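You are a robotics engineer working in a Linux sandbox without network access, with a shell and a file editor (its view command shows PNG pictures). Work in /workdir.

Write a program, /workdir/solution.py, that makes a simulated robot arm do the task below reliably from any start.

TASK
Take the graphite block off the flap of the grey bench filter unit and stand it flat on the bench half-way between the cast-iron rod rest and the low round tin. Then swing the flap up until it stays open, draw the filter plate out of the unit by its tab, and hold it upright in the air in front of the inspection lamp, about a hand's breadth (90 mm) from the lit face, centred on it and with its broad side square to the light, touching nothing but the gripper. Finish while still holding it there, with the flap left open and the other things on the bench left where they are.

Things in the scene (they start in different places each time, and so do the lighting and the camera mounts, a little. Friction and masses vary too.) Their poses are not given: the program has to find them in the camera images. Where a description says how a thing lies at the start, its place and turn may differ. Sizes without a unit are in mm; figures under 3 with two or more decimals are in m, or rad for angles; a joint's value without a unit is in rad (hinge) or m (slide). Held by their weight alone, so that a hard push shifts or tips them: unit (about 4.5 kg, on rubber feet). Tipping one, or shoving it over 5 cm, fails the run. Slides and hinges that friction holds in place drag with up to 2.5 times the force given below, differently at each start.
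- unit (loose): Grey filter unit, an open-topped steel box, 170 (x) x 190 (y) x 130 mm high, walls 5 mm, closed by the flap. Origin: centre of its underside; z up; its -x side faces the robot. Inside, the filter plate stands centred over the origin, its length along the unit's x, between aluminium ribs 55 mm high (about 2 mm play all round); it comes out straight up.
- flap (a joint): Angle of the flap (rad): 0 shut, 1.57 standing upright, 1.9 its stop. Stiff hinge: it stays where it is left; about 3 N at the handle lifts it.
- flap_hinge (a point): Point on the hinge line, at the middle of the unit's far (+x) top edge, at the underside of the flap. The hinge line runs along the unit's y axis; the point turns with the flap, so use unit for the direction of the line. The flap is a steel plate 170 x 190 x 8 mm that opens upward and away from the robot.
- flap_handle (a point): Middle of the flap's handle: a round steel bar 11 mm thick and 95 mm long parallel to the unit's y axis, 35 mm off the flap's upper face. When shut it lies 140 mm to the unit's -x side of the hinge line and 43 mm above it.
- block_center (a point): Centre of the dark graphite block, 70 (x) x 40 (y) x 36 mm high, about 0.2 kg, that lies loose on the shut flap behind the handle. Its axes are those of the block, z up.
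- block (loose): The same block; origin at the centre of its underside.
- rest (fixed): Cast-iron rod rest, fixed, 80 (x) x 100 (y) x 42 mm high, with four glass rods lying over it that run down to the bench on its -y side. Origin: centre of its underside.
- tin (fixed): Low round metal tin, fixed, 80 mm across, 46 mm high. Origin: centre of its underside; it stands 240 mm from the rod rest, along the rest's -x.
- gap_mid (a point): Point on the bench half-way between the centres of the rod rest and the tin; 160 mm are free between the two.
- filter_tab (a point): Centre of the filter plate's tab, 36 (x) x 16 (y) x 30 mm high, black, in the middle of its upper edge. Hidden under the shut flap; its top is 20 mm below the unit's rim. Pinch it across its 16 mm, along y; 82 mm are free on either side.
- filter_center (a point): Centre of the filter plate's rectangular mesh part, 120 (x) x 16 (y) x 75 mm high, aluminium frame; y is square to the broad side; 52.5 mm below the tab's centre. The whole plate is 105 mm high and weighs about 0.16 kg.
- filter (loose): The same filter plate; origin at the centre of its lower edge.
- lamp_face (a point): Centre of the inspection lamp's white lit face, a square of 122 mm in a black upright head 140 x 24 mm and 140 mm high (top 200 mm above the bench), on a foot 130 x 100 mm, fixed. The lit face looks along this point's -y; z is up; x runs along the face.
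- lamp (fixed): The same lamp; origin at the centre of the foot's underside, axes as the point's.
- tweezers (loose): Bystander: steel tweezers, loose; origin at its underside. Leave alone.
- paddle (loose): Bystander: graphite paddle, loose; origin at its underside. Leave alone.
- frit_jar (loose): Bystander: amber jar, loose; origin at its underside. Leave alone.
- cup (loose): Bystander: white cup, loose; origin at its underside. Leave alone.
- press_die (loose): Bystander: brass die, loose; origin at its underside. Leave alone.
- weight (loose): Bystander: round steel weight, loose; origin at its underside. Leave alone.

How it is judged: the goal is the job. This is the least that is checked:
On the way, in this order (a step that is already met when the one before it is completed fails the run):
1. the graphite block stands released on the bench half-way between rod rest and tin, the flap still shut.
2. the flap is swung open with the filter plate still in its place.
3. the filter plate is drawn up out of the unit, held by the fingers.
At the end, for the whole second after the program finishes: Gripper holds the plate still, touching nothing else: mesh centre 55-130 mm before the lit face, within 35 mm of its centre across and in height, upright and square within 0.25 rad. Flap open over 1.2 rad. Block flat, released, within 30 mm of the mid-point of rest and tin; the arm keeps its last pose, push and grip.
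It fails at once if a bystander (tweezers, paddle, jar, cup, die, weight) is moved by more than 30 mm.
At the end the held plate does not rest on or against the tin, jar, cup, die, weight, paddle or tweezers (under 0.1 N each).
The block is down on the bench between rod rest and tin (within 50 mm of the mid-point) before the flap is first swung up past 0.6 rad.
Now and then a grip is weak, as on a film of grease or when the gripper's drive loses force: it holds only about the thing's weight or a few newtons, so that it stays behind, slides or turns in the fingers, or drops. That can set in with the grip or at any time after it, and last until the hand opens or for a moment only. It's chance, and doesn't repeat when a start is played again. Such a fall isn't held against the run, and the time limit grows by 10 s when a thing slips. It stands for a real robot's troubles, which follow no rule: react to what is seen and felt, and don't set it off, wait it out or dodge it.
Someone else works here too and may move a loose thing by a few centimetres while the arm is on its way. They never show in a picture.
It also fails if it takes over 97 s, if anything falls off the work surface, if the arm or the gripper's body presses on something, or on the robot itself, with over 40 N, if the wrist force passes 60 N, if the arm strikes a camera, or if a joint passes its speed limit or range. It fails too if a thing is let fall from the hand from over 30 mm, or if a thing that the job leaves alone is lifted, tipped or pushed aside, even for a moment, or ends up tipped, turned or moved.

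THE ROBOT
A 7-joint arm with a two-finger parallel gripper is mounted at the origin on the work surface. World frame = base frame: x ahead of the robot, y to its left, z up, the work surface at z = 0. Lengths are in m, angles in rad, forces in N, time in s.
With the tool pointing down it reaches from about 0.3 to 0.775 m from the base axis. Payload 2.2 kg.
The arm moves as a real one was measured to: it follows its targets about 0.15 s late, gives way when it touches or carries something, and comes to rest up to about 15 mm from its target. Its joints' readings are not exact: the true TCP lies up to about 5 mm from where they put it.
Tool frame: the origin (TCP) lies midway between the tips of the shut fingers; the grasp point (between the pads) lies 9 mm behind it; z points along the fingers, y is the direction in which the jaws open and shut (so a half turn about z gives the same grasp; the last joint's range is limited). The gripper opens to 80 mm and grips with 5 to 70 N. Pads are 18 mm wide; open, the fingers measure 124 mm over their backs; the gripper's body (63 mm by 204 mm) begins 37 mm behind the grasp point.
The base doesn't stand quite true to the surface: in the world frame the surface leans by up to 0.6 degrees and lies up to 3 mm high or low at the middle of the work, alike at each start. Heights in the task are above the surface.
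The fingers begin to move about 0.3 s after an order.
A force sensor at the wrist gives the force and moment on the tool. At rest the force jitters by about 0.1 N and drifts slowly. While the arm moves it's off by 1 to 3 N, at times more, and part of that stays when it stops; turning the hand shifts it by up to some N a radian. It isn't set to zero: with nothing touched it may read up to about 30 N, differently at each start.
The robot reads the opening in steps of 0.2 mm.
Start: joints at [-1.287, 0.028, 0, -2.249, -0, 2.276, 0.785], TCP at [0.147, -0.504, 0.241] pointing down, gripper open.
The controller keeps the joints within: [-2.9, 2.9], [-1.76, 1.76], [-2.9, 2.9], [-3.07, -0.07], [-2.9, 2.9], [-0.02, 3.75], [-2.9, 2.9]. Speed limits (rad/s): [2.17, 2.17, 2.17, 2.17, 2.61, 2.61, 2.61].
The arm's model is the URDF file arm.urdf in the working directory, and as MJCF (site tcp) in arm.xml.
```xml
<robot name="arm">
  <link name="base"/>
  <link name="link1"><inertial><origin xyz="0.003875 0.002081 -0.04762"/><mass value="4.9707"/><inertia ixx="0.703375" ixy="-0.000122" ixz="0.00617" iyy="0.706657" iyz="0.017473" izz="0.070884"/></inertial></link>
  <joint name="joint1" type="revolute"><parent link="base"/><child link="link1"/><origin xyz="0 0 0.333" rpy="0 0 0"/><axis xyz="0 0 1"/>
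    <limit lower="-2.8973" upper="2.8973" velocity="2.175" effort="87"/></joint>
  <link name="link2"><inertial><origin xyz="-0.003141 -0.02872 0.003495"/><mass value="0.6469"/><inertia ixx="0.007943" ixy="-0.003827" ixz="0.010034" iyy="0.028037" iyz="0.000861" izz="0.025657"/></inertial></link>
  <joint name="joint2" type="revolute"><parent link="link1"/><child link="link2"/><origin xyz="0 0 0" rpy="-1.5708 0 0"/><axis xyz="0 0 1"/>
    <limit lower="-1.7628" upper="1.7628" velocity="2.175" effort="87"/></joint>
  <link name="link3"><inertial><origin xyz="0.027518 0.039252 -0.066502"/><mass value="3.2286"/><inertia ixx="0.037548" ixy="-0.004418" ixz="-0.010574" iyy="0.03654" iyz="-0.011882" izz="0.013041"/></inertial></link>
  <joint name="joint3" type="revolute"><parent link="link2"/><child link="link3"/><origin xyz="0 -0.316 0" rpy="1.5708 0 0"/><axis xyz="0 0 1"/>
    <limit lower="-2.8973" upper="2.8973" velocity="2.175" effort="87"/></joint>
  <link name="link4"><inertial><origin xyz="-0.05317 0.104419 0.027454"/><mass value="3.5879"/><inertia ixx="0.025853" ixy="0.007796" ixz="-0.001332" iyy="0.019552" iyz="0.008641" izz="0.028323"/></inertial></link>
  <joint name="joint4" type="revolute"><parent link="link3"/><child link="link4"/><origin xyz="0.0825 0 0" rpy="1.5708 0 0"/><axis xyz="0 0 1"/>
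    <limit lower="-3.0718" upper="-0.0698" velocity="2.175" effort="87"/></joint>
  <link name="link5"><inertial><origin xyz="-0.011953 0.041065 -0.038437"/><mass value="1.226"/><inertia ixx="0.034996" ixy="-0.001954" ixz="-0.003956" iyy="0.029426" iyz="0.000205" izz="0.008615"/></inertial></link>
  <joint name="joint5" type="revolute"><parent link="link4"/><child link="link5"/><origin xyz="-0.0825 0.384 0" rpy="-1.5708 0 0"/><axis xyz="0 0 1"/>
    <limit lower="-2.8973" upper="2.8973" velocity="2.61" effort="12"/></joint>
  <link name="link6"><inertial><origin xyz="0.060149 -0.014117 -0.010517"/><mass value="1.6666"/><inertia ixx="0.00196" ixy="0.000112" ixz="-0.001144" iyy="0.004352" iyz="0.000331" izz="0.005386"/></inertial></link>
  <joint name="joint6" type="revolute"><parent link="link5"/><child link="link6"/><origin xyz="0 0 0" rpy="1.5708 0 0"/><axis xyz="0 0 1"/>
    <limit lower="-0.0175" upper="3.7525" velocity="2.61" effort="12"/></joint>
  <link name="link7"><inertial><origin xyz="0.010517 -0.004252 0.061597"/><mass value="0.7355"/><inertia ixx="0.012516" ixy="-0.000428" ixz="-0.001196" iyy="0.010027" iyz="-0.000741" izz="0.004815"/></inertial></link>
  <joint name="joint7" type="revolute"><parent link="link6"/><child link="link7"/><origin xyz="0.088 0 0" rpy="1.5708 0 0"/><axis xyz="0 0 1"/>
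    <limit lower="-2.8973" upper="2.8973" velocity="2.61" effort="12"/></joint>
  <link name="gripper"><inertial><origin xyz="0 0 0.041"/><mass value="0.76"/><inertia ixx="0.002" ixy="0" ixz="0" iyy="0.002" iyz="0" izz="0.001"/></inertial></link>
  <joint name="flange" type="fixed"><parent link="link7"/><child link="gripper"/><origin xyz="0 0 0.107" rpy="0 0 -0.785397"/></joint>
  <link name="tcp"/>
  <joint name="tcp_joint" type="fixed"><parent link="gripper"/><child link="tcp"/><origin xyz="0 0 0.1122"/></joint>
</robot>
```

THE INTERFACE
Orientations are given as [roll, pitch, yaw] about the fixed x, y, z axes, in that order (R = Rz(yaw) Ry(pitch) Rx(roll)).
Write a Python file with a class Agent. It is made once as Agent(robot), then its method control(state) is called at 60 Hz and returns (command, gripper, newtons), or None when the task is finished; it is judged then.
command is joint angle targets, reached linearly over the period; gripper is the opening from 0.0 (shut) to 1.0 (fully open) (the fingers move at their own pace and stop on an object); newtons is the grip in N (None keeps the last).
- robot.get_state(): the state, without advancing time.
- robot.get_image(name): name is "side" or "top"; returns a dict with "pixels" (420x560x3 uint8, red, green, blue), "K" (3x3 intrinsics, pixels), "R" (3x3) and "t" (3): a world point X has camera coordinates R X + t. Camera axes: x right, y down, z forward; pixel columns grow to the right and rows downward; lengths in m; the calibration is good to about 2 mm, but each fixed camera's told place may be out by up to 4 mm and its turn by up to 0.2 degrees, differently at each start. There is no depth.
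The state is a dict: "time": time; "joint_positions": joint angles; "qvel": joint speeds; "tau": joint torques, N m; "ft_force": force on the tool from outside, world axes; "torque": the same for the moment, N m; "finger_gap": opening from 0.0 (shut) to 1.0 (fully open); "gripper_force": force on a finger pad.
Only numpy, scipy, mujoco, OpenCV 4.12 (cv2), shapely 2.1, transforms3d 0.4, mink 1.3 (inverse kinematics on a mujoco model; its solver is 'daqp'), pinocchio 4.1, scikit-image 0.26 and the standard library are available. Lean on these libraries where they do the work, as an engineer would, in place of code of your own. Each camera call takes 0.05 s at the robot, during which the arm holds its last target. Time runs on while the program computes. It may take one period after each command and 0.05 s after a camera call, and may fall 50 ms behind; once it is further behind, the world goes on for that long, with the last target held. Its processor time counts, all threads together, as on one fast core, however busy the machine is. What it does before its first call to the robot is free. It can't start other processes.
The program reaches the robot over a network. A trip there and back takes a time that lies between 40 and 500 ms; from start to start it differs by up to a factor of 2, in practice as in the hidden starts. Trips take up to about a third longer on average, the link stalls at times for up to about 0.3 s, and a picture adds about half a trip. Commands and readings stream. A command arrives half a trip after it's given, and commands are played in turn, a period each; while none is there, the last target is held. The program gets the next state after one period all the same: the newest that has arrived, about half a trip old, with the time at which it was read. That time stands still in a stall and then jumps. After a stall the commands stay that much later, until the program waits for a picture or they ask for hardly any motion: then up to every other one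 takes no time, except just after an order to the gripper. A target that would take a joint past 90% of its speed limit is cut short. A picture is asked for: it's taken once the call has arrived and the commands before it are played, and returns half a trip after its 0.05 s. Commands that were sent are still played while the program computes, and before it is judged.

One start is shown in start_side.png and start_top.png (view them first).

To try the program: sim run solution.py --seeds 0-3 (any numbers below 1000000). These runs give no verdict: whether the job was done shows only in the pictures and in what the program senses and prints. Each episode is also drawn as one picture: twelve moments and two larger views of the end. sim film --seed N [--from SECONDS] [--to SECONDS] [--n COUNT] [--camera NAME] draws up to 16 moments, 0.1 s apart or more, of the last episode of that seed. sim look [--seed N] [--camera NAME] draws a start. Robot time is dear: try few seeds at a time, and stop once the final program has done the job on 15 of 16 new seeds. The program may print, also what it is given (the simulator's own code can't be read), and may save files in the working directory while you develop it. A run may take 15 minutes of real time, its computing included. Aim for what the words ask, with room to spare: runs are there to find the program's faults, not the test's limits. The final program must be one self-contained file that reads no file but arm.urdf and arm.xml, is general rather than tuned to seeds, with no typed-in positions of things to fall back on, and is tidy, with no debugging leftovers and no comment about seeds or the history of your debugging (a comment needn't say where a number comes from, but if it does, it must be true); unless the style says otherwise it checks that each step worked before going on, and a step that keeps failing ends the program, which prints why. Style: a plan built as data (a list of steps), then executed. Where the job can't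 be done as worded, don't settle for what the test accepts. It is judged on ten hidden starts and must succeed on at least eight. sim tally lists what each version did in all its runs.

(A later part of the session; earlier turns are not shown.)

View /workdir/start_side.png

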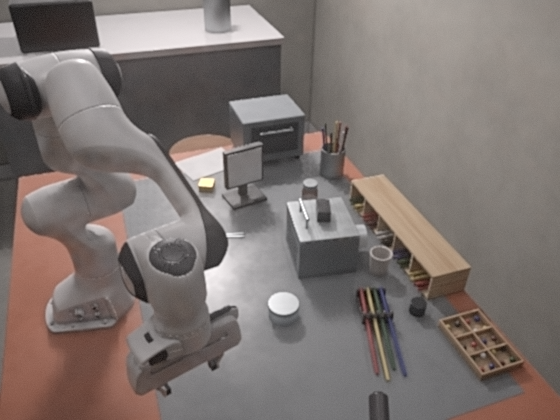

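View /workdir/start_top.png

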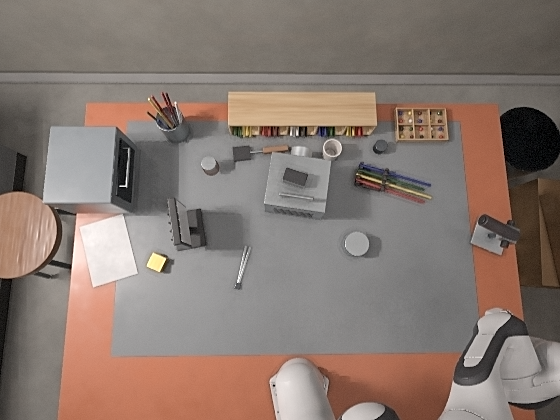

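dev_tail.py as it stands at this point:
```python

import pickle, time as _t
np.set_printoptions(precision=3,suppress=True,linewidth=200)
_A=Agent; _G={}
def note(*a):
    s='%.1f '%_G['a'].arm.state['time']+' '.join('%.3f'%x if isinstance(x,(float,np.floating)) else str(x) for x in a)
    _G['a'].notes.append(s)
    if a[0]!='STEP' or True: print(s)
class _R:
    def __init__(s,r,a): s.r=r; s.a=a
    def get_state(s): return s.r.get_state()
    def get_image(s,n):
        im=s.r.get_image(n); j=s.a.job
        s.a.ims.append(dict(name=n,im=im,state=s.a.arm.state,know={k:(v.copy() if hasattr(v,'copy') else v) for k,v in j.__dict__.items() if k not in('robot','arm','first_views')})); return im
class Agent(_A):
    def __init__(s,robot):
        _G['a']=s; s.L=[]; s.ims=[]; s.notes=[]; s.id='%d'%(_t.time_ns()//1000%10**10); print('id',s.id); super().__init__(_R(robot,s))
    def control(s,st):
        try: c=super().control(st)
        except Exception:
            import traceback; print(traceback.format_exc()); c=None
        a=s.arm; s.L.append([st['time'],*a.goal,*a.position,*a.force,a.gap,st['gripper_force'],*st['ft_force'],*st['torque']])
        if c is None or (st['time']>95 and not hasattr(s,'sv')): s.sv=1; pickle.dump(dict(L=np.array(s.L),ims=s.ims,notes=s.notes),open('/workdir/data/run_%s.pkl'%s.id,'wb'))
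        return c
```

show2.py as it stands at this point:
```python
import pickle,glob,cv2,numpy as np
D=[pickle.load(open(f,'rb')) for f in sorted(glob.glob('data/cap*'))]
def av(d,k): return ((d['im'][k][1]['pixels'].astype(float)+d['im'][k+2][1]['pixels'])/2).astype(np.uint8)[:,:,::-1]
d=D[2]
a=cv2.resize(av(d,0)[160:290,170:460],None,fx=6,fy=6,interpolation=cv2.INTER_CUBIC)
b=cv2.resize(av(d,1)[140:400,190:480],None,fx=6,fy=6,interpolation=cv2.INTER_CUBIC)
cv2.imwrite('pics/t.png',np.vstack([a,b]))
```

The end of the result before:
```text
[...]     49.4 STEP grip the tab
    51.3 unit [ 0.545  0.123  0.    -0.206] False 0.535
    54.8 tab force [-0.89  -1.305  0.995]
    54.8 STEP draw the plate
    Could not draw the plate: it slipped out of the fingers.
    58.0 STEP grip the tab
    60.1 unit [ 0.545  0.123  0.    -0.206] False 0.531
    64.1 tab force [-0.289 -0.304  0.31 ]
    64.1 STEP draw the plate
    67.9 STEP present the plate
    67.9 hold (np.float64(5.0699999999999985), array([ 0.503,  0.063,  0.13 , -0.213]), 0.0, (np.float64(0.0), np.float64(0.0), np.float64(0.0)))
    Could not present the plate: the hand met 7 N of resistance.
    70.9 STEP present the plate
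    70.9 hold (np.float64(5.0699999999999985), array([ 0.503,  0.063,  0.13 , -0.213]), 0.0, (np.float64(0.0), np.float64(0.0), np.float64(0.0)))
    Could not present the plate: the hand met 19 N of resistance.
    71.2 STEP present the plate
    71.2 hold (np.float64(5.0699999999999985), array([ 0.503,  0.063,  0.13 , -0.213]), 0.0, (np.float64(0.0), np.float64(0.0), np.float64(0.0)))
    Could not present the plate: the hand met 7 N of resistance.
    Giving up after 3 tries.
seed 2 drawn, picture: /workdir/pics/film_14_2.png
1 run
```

View /workdir/pics/film_14_2.png

```bash
cd /workdir; cat > lg.py <<'E'
import pickle,sys,numpy as np
np.set_printoptions(precision=1,suppress=True,linewidth=200)
d=pickle.load(open('data/run_%s.pkl'%sys.argv[1],'rb')); L=d['L']; a,b=float(sys.argv[2]),float(sys.argv[3])
for r in L[(L[:,0]>=a)&(L[:,0]<=b)][::int(sys.argv[4])]: print('%.2f'%r[0],r[1:4]*1e3,'e',(r[6:9]-r[1:4])*1e3,'F',r[9:12],'gap %.1f gf %.1f'%(r[12]*1e3,r[13]),'T',r[17:20]*10)
E
python lg.py 6445587316 36.5 48.5 12; echo; python lg.py 6445587316 53.5 57.2 5; echo;  python lg.py 6445587316 63.5 68 12
cat > ims.py <<'E'
import pickle,sys,numpy as np,cv2
d=pickle.load(open('data/run_%s.pkl'%sys.argv[1],'rb')); I=d['ims']
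idx=[int(x) for x in sys.argv[2:]] or range(len(I)//2)
T=[]
for k in idx:
    a=I[2*k]['im']['pixels'][90:330,150:450,::-1]; b=I[2*k+1]['im']['pixels'][100:340,180:480,::-1]
    f=2 if len(idx)>3 and len(idx)<5 else (3 if len(idx)<=3 else 1)
    t=cv2.resize(np.hstack([a,b]),None,fx=f,fy=f,interpolation=cv2.INTER_CUBIC); cv2.putText(t,'%d t=%.1f'%(k,I[2*k]['state']['time']),(5,15),0,.5,(0,255,0)); T.append(t)
n=1 if len(idx)<5 else 3
while len(T)%n: T.append(T[0]*0)
cv2.imwrite('pics/t.png',np.vstack([np.hstack(T[i:i+n]) for i in range(0,len(T),n)]))
E
python ims.py 6445587316 2 -2 -1
```

View /workdir/pics/t.png

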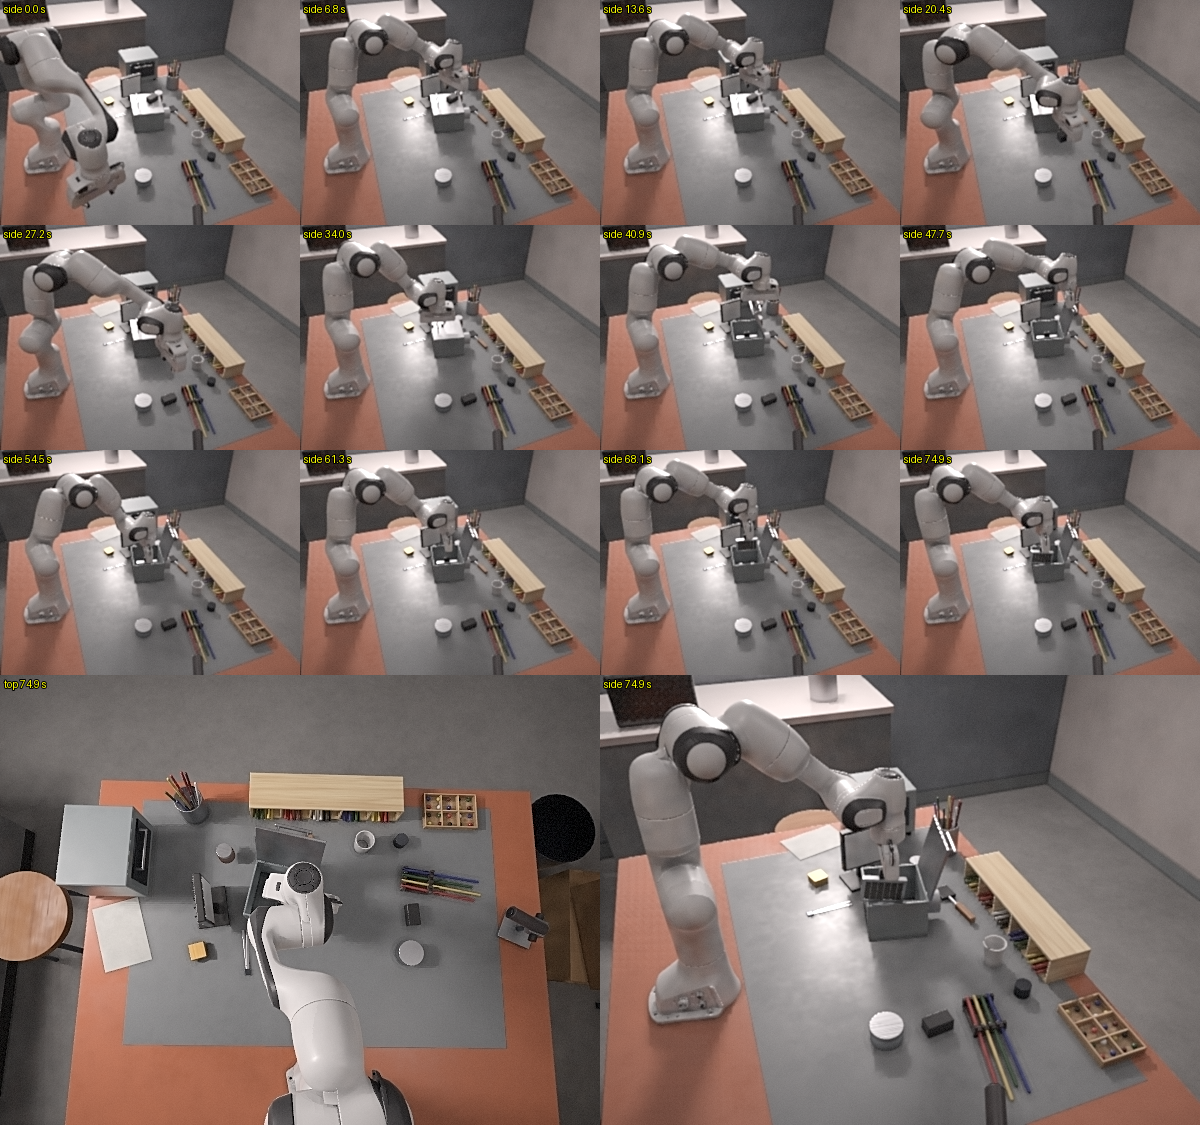

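```text
36.50 [491.5 133.7 175.4] e [-2.8 -0.9  2.7] F [ 0. -0.  0.] gap 41.9 gf 0.0 T [ 0.8  2.2 -0.5]
36.70 [491.5 133.7 175.4] e [-2.8 -0.9  2.7] F [ 0.1 -0.1  0. ] gap 41.9 gf 0.0 T [ 0.7  2.2 -0.5]
36.90 [491.5 133.7 175.4] e [-2.8 -0.9  2.7] F [ 0.1 -0.   0. ] gap 41.9 gf 0.0 T [ 0.8  2.2 -0.5]
37.10 [491.5 133.7 175.4] e [-2.8 -0.9  2.7] F [ 0.1 -0.   0.1] gap 28.1 gf 0.0 T [ 0.8  2.2 -0.5]
37.29 [491.5 133.7 175.4] e [-3.1 -0.9  2.6] F [-1.2  0.1  2.1] gap 10.1 gf 30.0 T [-1.1  3.8  0.3]
37.50 [491.3 133.7 175.4] e [-3.  -0.8  2.6] F [-1.4 -0.5  3.5] gap 10.1 gf 30.0 T [ 0.   5.6 -0.3]
37.59 [490.7 133.7 176. ] e [-2.4 -0.8  2. ] F [-1.4 -0.5  3.6] gap 10.1 gf 30.0 T [ 0.   5.6 -0.3]
37.88 [490.8 133.5 178.8] e [-2.5 -0.6 -0.8] F [-1.3 -0.5  3.6] gap 10.1 gf 30.0 T [ 0.   5.6 -0.3]
38.08 [492.2 133.1 185. ] e [-3.9 -0.1 -7. ] F [-1.3 -0.4  3.6] gap 10.1 gf 30.0 T [ 0.1  5.5 -0.3]
38.29 [496.1 132.2 195.3] e [ -7.8   0.8 -17.2] F [-0.7 -0.4  0.9] gap 10.1 gf 30.0 T [ 0.3  3.8 -0.2]
38.50 [503.7 130.6 209.3] e [-15.2   2.3 -30.8] F [ 0.   0.2 -4. ] gap 10.1 gf 30.0 T [ 1.5  3.  -0.2]
38.70 [515.6 128.3 225.2] e [-25.    4.2 -40.1] F [-0.4  0.5 -5.6] gap 10.1 gf 30.0 T [ 2.2  6.2 -0.2]
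38.89 [531.8 125.1 240.7] e [-36.2   6.2 -42.8] F [-2.  -0.  -5.7] gap 10.1 gf 30.0 T [ 1.8  9.3 -0.2]
39.10 [550.3 121.2 254.2] e [-45.7   8.1 -38.7] F [-3.5 -0.3 -4.7] gap 10.1 gf 30.0 T [ 1.6 13.6 -0.2]
39.30 [569.9 117.1 264.4] e [-52.5   9.2 -30.3] F [-2.7  0.8 -5.5] gap 10.1 gf 30.0 T [ 3.6  8.3 -0.3]
39.50 [588.7 113.4 268.9] e [-55.1   9.3 -17.5] F [-2.2  1.9 -4.6] gap 10.1 gf 30.0 T [ 5.4 12.  -0.4]
39.68 [603.9 110.2 271.5] e [-55.1   9.2  -8.2] F [-4.1  1.6 -2.3] gap 10.1 gf 30.0 T [ 5.5 14.7 -0.4]
39.90 [614.8 108.  273.5] e [-47.4   7.4   0.6] F [-6.6  2.   2.5] gap 10.1 gf 30.0 T [ 5.5 19.8 -0.4]
40.10 [621.2 106.7 276.5] e [-38.2   5.4   4.1] F [-7.3  1.5  6. ] gap 10.1 gf 30.0 T [ 4.8 20.9 -0.4]
40.30 [624.1 106.1 280.7] e [-28.3   3.3   3.8] F [-6.5  1.4  7.7] gap 10.1 gf 30.0 T [ 3.7 20.2 -0.3]
40.49 [624.7 105.9 284.6] e [-20.7   1.7   1.7] F [-6.3  1.   6.6] gap 10.1 gf 30.0 T [ 3.9 20.2 -0.4]
40.70 [624.7 105.9 285.4] e [-16.1   0.8   1.9] F [-5.4  1.   3.8] gap 10.1 gf 30.0 T [ 3.1 18.  -0.4]
40.88 [624.7 105.9 285.4] e [-14.7   0.5   2.2] F [-4.8  0.7  0.8] gap 10.1 gf 30.0 T [ 2.7 15.9 -0.3]
41.10 [614.  109.1 283. ] e [-3.8 -2.6  4.7] F [-4.6  0.6 -0.1] gap 10.1 gf 30.0 T [ 2.6 15.8 -0.4]
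41.30 [614.  109.1 283. ] e [-4.  -2.5  4.5] F [-1.5 -0.2  3.5] gap 10.1 gf 30.0 T [ 1.   9.2 -0.4]
41.49 [614.  109.1 283. ] e [-4.5 -2.6  3.7] F [ 0.5  0.1 -0.3] gap 20.9 gf 0.0 T [ 0.6  2.1 -0.5]
41.70 [614.  109.1 288. ] e [-4.6 -2.6 -1.3] F [ 0.6 -0.  -0.1] gap 25.9 gf 0.0 T [ 0.8  2.1 -0.4]
41.89 [614.  109.1 313.7] e [ -4.5  -2.5 -26.8] F [ 0.2 -0.2 -0.7] gap 25.9 gf 0.0 T [ 0.7  2.5 -0.5]
42.09 [614.  109.1 339.5] e [  3.2   0.2 -38. ] F [ 0.2  0.3 -0.8] gap 25.9 gf 0.0 T [ 0.8  2.1 -0.5]
42.28 [614.  109.1 344.4] e [  5.7   1.6 -12.5] F [ 1.1 -0.4  1.4] gap 25.9 gf 0.0 T [ 0.7  2.2 -0.4]
42.49 [613.1 109.2 344.4] e [ 2.7  0.8 -0.2] F [ 0.6 -0.1  0.7] gap 25.9 gf 0.0 T [ 0.8  2.3 -0.4]
42.70 [608.3 110.2 344.4] e [ 5.6 -0.5 -1.3] F [ 0.5 -0.4  0.2] gap 25.7 gf 0.0 T [ 0.7  2.4 -0.6]
42.90 [597.7 112.3 344.4] e [15.  -2.5 -2.7] F [ 0.9 -0.3  0.1] gap 8.8 gf 0.0 T [ 0.5  2.  -0.7]
43.08 [582.7 115.2 344.4] e [24.  -3.7 -2.7] F [ 0.7 -0.1  0.3] gap 0.4 gf 0.0 T [ 0.1  1.9 -0.7]
43.30 [566.4 118.4 344.4] e [25.8 -3.6  0.4] F [ 0.8 -0.   0.3] gap 0.4 gf 0.0 T [-0.4  1.9 -0.6]
43.49 [553.  121.1 344.4] e [23.  -3.6  2.3] F [0.8 0.2 0.1] gap 0.4 gf 0.0 T [-1.   1.7 -0.4]
43.69 [544.8 122.7 344.4] e [14.7 -3.   1.9] F [0.2 0.4 0.2] gap 0.4 gf 0.0 T [-1.3  1.2 -0.1]
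43.80 [542.  123.2 344.4] e [10.5 -2.7  1.3] F [0.8 0.6 0. ] gap 0.4 gf 0.0 T [-1.6  1.1 -0. ]
44.10 [541.8 123.3 344.4] e [ 1.9 -1.9 -0.4] F [ 0.5 -0.3 -0.1] gap 0.4 gf 0.0 T [-1.9  0.6 -0.1]
44.30 [541.8 123.3 344.4] e [ 1.  -1.8 -0.9] F [ 0.5 -0.1  0. ] gap 0.4 gf 0.0 T [-1.9  0.3 -0.1]
44.50 [541.8 123.3 344.3] e [ 0.5 -1.1 -0.8] F [ 0.1 -0.1  0.1] gap 0.4 gf 0.0 T [-1.9  0.3  0. ]
44.70 [541.8 123.3 338.1] e [0.2 0.3 5.6] F [ 0.4  0.3 -0.1] gap 0.4 gf 0.0 T [-1.9  0.2 -0.1]
44.90 [541.8 123.3 319. ] e [-0.2  1.1 25.1] F [-0.   0.2  0.2] gap 0.4 gf 0.0 T [-1.9  0.4  0. ]
45.10 [541.8 123.3 296.6] e [-0.8  1.  42.4] F [0.5 0.1 0.3] gap 0.4 gf 0.0 T [-2.   0.4 -0.1]
45.29 [541.8 123.3 285. ] e [-4.   0.3 37.1] F [-0.2  0.1  0.3] gap 0.4 gf 0.0 T [-1.9  0.6 -0. ]
45.49 [541.8 123.3 283.8] e [-6.6 -0.3 15.2] F [-0.2  0.  -0.8] gap 0.4 gf 0.0 T [-2.1  0.9 -0.1]
45.68 [543.4 122.9 283.7] e [-6.9  0.4  1.5] F [ 0.2 -0.4 -0.8] gap 0.4 gf 0.0 T [-2.   0.8 -0. ]
45.90 [550.4 121.5 283.7] e [-12.3   2.2   0.1] F [ 0.1  0.2 -0. ] gap 0.4 gf 0.0 T [-2.1  0.8  0. ]
46.10 [564.9 118.4 283.6] e [-26.1   5.3   0.5] F [ 0.2 -0.1 -0.2] gap 0.4 gf 0.0 T [-2.   1.2 -0.1]
46.30 [585.8 114.1 283.5] e [-40.7   7.9   2.2] F [-0.2 -0.1 -0.5] gap 0.4 gf 0.0 T [-2.   1.3  0. ]
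46.50 [609.5 109.1 283.4] e [-49.6   9.6   4.1] F [-4.6 -0.5  4.1] gap 0.4 gf 2.3 T [-2.2 10.4 -0.1]
46.69 [631.2 104.6 283.3] e [-51.1  10.2   6.5] F [-3.8  0.6  3.3] gap 0.4 gf 1.8 T [-1.   8.   0.1]
46.90 [646.9 101.3 283.3] e [-40.4   8.1   4.1] F [-2.7  0.3  2.8] gap 0.4 gf 1.4 T [-1.3  6.1 -0.1]
47.10 [655.2  99.6 283.2] e [-27.1   5.4   2.8] F [-2.2  0.6  2.1] gap 0.4 gf 1.5 T [-1.2  6.8  0.1]
47.30 [657.4  99.2 283.2] e [-14.6   2.9   1. ] F [-2.3  0.   0.9] gap 0.4 gf 1.4 T [-1.9  6.7  0. ]
47.50 [657.5  99.1 283.2] e [-7.1  1.4 -0.5] F [-2.6 -0.3  0.5] gap 0.4 gf 1.4 T [-2.8  7.   0. ]
47.69 [657.5  99.1 283.2] e [-5.3  1.1 -0.9] F [-2.6 -0.5 -0.1] gap 0.4 gf 1.3 T [-3.3  7.4 -0.2]
47.90 [656.5  99.3 282.9] e [-4.3  0.9 -0.5] F [-2.5 -0.4 -0.3] gap 0.4 gf 1.2 T [-3.2  7.  -0.1]
48.10 [640.6 102.7 277.4] e [11.6 -2.5  5. ] F [-2.5 -0.4 -0.3] gap 0.4 gf 1.3 T [-3.   7.  -0.1]
48.30 [603.2 110.5 264.4] e [47.1 -9.8 15.5] F [ 0.6 -0.2  1. ] gap 8.1 gf 0.0 T [-2.3 -0.  -0.1]
48.48 [564.6 118.5 251.1] e [ 64.3 -11.5  11.8] F [ 1.4 -0.  -0.5] gap 25.9 gf 0.0 T [-2.2 -0.3 -0.1]

53.51 [545.3 122.5 103.4] e [2.5 0.9 1.1] F [ 0.2 -0.2 -0.2] gap 50.1 gf 0.0 T [-2.1  0.7 -0.1]
53.59 [545.3 122.5 103.4] e [2.2 0.7 0.7] F [ 0.1 -0.1 -0.1] gap 50.1 gf 0.0 T [-2.   0.6 -0.1]
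53.67 [545.3 122.5 103.4] e [1.9 0.5 0.3] F [-0.1  0.3  0.3] gap 50.1 gf 0.0 T [-2.   0.6 -0. ]
53.76 [545.3 122.5 103.4] e [ 1.5  0.4 -0.1] F [ 0.3 -0.   0.5] gap 50.1 gf 0.0 T [-2.   0.6 -0.1]
53.84 [545.3 122.5 103.4] e [ 1.   0.2 -0.6] F [ 0.1  0.  -0.1] gap 50.1 gf 0.0 T [-2.   0.7 -0.1]
53.92 [545.3 122.5 103.4] e [ 0.7  0.1 -0.9] F [-0.1 -0.2 -0. ] gap 50.1 gf 0.0 T [-2.   0.6 -0.1]
54.01 [545.3 122.5 103.4] e [ 0.5  0.1 -1.2] F [-0.2 -0.2  0.1] gap 50.1 gf 0.0 T [-2.   0.6 -0.1]
54.09 [545.3 122.5 103.4] e [ 0.4  0.1 -1.2] F [-0.2 -0.2  0.1] gap 50.1 gf 0.0 T [-2.   0.6 -0.1]
54.17 [545.3 122.5 103.4] e [ 0.5  0.1 -1.2] F [-0.3 -0.3  0.2] gap 49.9 gf 0.0 T [-1.9  0.6 -0.1]
54.26 [545.3 122.5 103.4] e [ 0.5  0.1 -1.2] F [-0.2 -0.3  0.1] gap 44.6 gf 0.0 T [-2.   0.6 -0. ]
54.33 [545.3 122.5 103.4] e [ 0.5  0.1 -1.2] F [-0.3 -0.3  0.1] gap 38.4 gf 0.0 T [-2.   0.6 -0.1]
54.41 [545.3 122.5 103.4] e [ 0.5  0.1 -1.2] F [-0.3 -0.3  0.1] gap 30.3 gf 0.0 T [-1.9  0.6 -0.1]
54.51 [545.3 122.5 103.4] e [ 0.5  0.1 -1.2] F [-0.2 -0.3  0.2] gap 20.4 gf 0.0 T [-2.5  0.8  0. ]
54.58 [545.3 122.5 103.4] e [ 0.5  0.  -1.2] F [-0.1 -0.4 -0.3] gap 15.6 gf 59.7 T [-1.4 -0.1 -0.2]
54.67 [545.3 122.5 103.4] e [ 0.5  0.  -1.2] F [-0.3 -0.5  0.3] gap 15.6 gf 59.7 T [-1.7  0.9 -0.1]
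54.76 [545.3 122.5 103.4] e [ 0.4 -0.3 -1.3] F [-0.9 -1.3  1. ] gap 15.8 gf 13.2 T [-3.5  1.9  0.8]
54.84 [545.3 122.5 103.4] e [ 0.5 -0.5 -1.3] F [-0.8 -0.7  0.2] gap 15.8 gf 9.4 T [-2.7  0.6  0.4]
54.92 [545.3 122.5 103.4] e [ 0.5 -0.5 -1.3] F [-0.7 -0.6  0.2] gap 15.8 gf 9.3 T [-2.5  0.9  0.4]
55.00 [545.3 122.5 103.4] e [ 0.5 -0.5 -1.3] F [-0.6 -0.7  0.2] gap 15.8 gf 9.3 T [-2.4  0.9  0.4]
55.09 [545.3 122.5 103.5] e [ 0.5 -0.5 -1.4] F [-0.7 -0.7  0.2] gap 15.8 gf 9.3 T [-2.6  0.8  0.4]
55.17 [545.3 122.5 104. ] e [ 0.5 -0.5 -2. ] F [-0.7 -0.7  0.3] gap 15.8 gf 9.3 T [-2.6  0.8  0.4]
55.25 [545.3 122.5 105.3] e [ 0.5 -0.5 -3.2] F [-0.7 -0.7  0.3] gap 15.8 gf 9.3 T [-2.4  0.8  0.4]
55.33 [545.3 122.5 107.4] e [ 0.5 -0.5 -5.4] F [-0.8 -0.6  0.3] gap 15.8 gf 9.3 T [-2.5  0.8  0.3]
55.42 [545.3 122.5 110.7] e [ 0.5 -0.5 -8.6] F [-0.7 -0.6  0.3] gap 15.8 gf 9.3 T [-2.5  0.9  0.4]
55.51 [545.3 122.5 115.1] e [  0.5  -0.5 -13. ] F [-0.8 -0.6  0.2] gap 15.8 gf 9.3 T [-2.5  1.1  0.4]
55.59 [545.3 122.5 120.5] e [  0.6  -0.5 -18.1] F [-0.6 -0.7 -0.8] gap 15.8 gf 9.3 T [-3.   1.3  0.3]
55.67 [545.3 122.5 126.7] e [  1.1  -0.4 -23. ] F [-0.8 -1.  -1.5] gap 15.8 gf 9.3 T [-4.6  1.8  0.5]
55.76 [545.3 122.4 133.5] e [  2.5  -0.4 -26.6] F [-1.  -1.5 -1.2] gap 15.8 gf 9.3 T [-5.5  1.9  0.7]
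55.84 [545.3 122.3 140.5] e [  4.6  -0.2 -28.5] F [-0.6 -1.4 -0.8] gap 15.8 gf 9.3 T [-5.5  2.   0.7]
55.86 [545.3 122.1 147.5] e [  5.    0.  -34.2] F [-1.  -1.8 -0.4] gap 15.8 gf 9.3 T [-5.3  1.9  0.6]
55.86 [545.3 121.9 154. ] e [  5.    0.2 -40.7] F [-1.  -1.8 -0.4] gap 15.8 gf 9.3 T [-5.3  1.9  0.6]
56.08 [545.3 121.9 154. ] e [  8.4   0.9 -21.8] F [-0.3 -0.5  0.2] gap 1.8 gf 0.0 T [-2.2  0.9 -0.1]
56.17 [545.3 121.9 154. ] e [  8.    0.8 -17.7] F [ 0.2 -0.1  0.5] gap 0.4 gf 0.0 T [-2.1  1.2 -0.1]
56.26 [545.3 121.9 154. ] e [  7.7   0.7 -15.6] F [ 0.   0.1 -0.6] gap 0.4 gf 0.0 T [-2.2  1.3 -0.1]
56.33 [545.3 121.9 154. ] e [  7.7   0.7 -12.3] F [-0.4 -0.6 -1. ] gap 0.4 gf 0.0 T [-2.2  1.3 -0.1]
56.42 [545.3 121.9 154. ] e [ 7.6  0.7 -7.2] F [-0.3 -0.3 -0.2] gap 0.4 gf 0.0 T [-2.1  1.   0.1]
56.51 [545.3 121.9 154. ] e [ 7.4  0.7 -4.4] F [-0.1  0.2  0.1] gap 0.4 gf 0.0 T [-2.1  1.1 -0. ]
56.59 [545.3 121.9 154. ] e [ 7.2  0.6 -3.9] F [ 0.  -0.2  0.3] gap 2.0 gf 0.0 T [-1.9  0.8 -0.1]
56.67 [545.3 121.9 154. ] e [ 6.6  0.5 -4.4] F [-0.  -0.  -0.2] gap 8.8 gf 0.0 T [-2.1  1.2 -0. ]
56.76 [545.3 121.9 154. ] e [ 6.2  0.4 -4.7] F [-0.2 -0.4 -0.2] gap 16.9 gf 0.0 T [-2.   1.2 -0.1]
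56.84 [545.3 121.9 154.1] e [ 6.2  0.4 -4.9] F [ 0.1 -0.  -0. ] gap 22.2 gf 0.0 T [-2.   1.1 -0.1]
56.92 [545.3 121.9 156.2] e [ 6.2  0.4 -7. ] F [ 0.2 -0.  -0.1] gap 23.1 gf 0.0 T [-2.   1.1 -0.1]
57.01 [545.3 121.9 162.7] e [  6.2   0.4 -13.5] F [ 0.2 -0.1  0. ] gap 23.3 gf 0.0 T [-2.1  1.1 -0.1]
57.09 [545.3 121.9 174.5] e [  6.1   0.4 -25.4] F [ 0.2 -0.1  0.1] gap 23.3 gf 0.0 T [-2.   0.9 -0.1]
57.17 [545.3 121.9 190.6] e [  5.6   0.3 -41.1] F [ 0.2  0.1 -0.3] gap 23.3 gf 0.0 T [-2.1  1.  -0. ]

63.51 [545.3 122.5 103.4] e [ 0.7 -0.1 -1. ] F [ 0.1 -0.3  0. ] gap 50.1 gf 0.0 T [-2.   0.6 -0.2]
63.72 [545.3 122.5 103.4] e [ 0.7 -0.1 -1. ] F [ 0.1 -0.3  0. ] gap 33.6 gf 0.0 T [-2.   0.6 -0.1]
63.91 [545.3 122.5 103.4] e [ 0.6 -0.1 -1.1] F [ 0.2 -0.1 -0.5] gap 15.6 gf 59.5 T [ 2.7 -2.2 -2.2]
64.12 [545.3 122.5 103.4] e [ 0.7 -0.1 -1.1] F [-0.3 -0.3  0.3] gap 15.6 gf 59.4 T [-1.8  1.  -0. ]
64.32 [545.3 122.5 103.4] e [ 0.7 -0.1 -1.1] F [-0.3 -0.4  0.4] gap 15.6 gf 59.4 T [-1.8  1.  -0. ]
64.52 [545.3 122.5 104.2] e [ 0.7 -0.1 -1.9] F [-0.2 -0.4  0.3] gap 15.6 gf 59.4 T [-1.8  0.9 -0. ]
64.72 [545.3 122.5 109.3] e [ 0.7 -0.1 -6.9] F [-0.2 -0.4  0.4] gap 15.6 gf 59.4 T [-1.8  1.  -0.1]
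64.91 [545.3 122.5 120.5] e [  0.7  -0.1 -18.1] F [-0.4 -0.4  0.1] gap 15.6 gf 59.4 T [-1.9  1.2 -0.1]
65.12 [545.3 122.5 136.3] e [  2.8   0.4 -30.3] F [-1.2 -0.2 -2.6] gap 15.6 gf 59.4 T [-1.6  8.8  0.3]
65.32 [543.  122.5 152.7] e [  5.4   0.4 -35.3] F [-5.2  0.4 -3.2] gap 15.6 gf 59.4 T [ 0.2 14.3  0.1]
65.52 [540.7 122.5 165.4] e [  7.5   0.6 -29.3] F [-4.2  0.1 -2.8] gap 15.6 gf 59.4 T [ 0.4 11.7  0. ]
65.72 [539.2 122.5 171.9] e [  8.    0.4 -19.6] F [-2.5  0.  -2.2] gap 15.6 gf 59.4 T [-1.4  5.8  0. ]
65.89 [539.2 122.5 173.4] e [  9.7   0.8 -11.7] F [ 0.2 -0.1 -1.6] gap 15.6 gf 59.4 T [-1.8  0.9 -0. ]
66.11 [548.3 123.2 175.6] e [ -0.4  -0.1 -11.6] F [ 0.1 -0.4 -1.9] gap 15.6 gf 59.4 T [-2.   1.1 -0.1]
66.32 [547.5 123.  195.4] e [  3.    0.7 -28.3] F [ 0.1 -0.2 -2. ] gap 15.6 gf 59.4 T [-2.1  1.  -0.1]
66.52 [546.2 122.7 228.9] e [  8.    1.8 -52.6] F [-0.3 -0.5 -3.5] gap 15.6 gf 59.4 T [-2.   0.8 -0.1]
66.72 [545.4 122.5 250.5] e [ 10.6   2.4 -41.3] F [ 0.4 -0.3 -2.6] gap 15.6 gf 59.4 T [-1.9  0.4 -0. ]
66.92 [545.3 122.5 253.4] e [  6.9   1.1 -10.7] F [-0.5 -0.3 -0.7] gap 15.6 gf 59.4 T [-1.9  0.8  0. ]
67.12 [545.3 122.5 253.4] e [ 3.7 -1.  -4.7] F [-0.3 -0.3 -1.9] gap 15.6 gf 59.4 T [-2.2  1.  -0. ]
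67.31 [545.3 122.5 253.4] e [ 2.4 -1.4 -5.3] F [ 0.2 -0.3 -1.9] gap 15.6 gf 59.4 T [-1.8  0.4 -0.1]
67.52 [545.3 122.5 253.4] e [ 2.  -1.5 -5.4] F [-0.1 -0.3 -2. ] gap 15.6 gf 59.4 T [-2.   0.4 -0.1]
67.72 [545.3 122.5 253.4] e [ 1.8 -1.6 -3.5] F [-0.  -0.3 -2.1] gap 15.6 gf 59.4 T [-1.8  0.4 -0. ]
67.92 [545.3 122.5 253.4] e [ 1.3 -1.4  0.5] F [-0.  -0.3 -1.7] gap 15.6 gf 59.4 T [-2.   0.4 -0. ]
```

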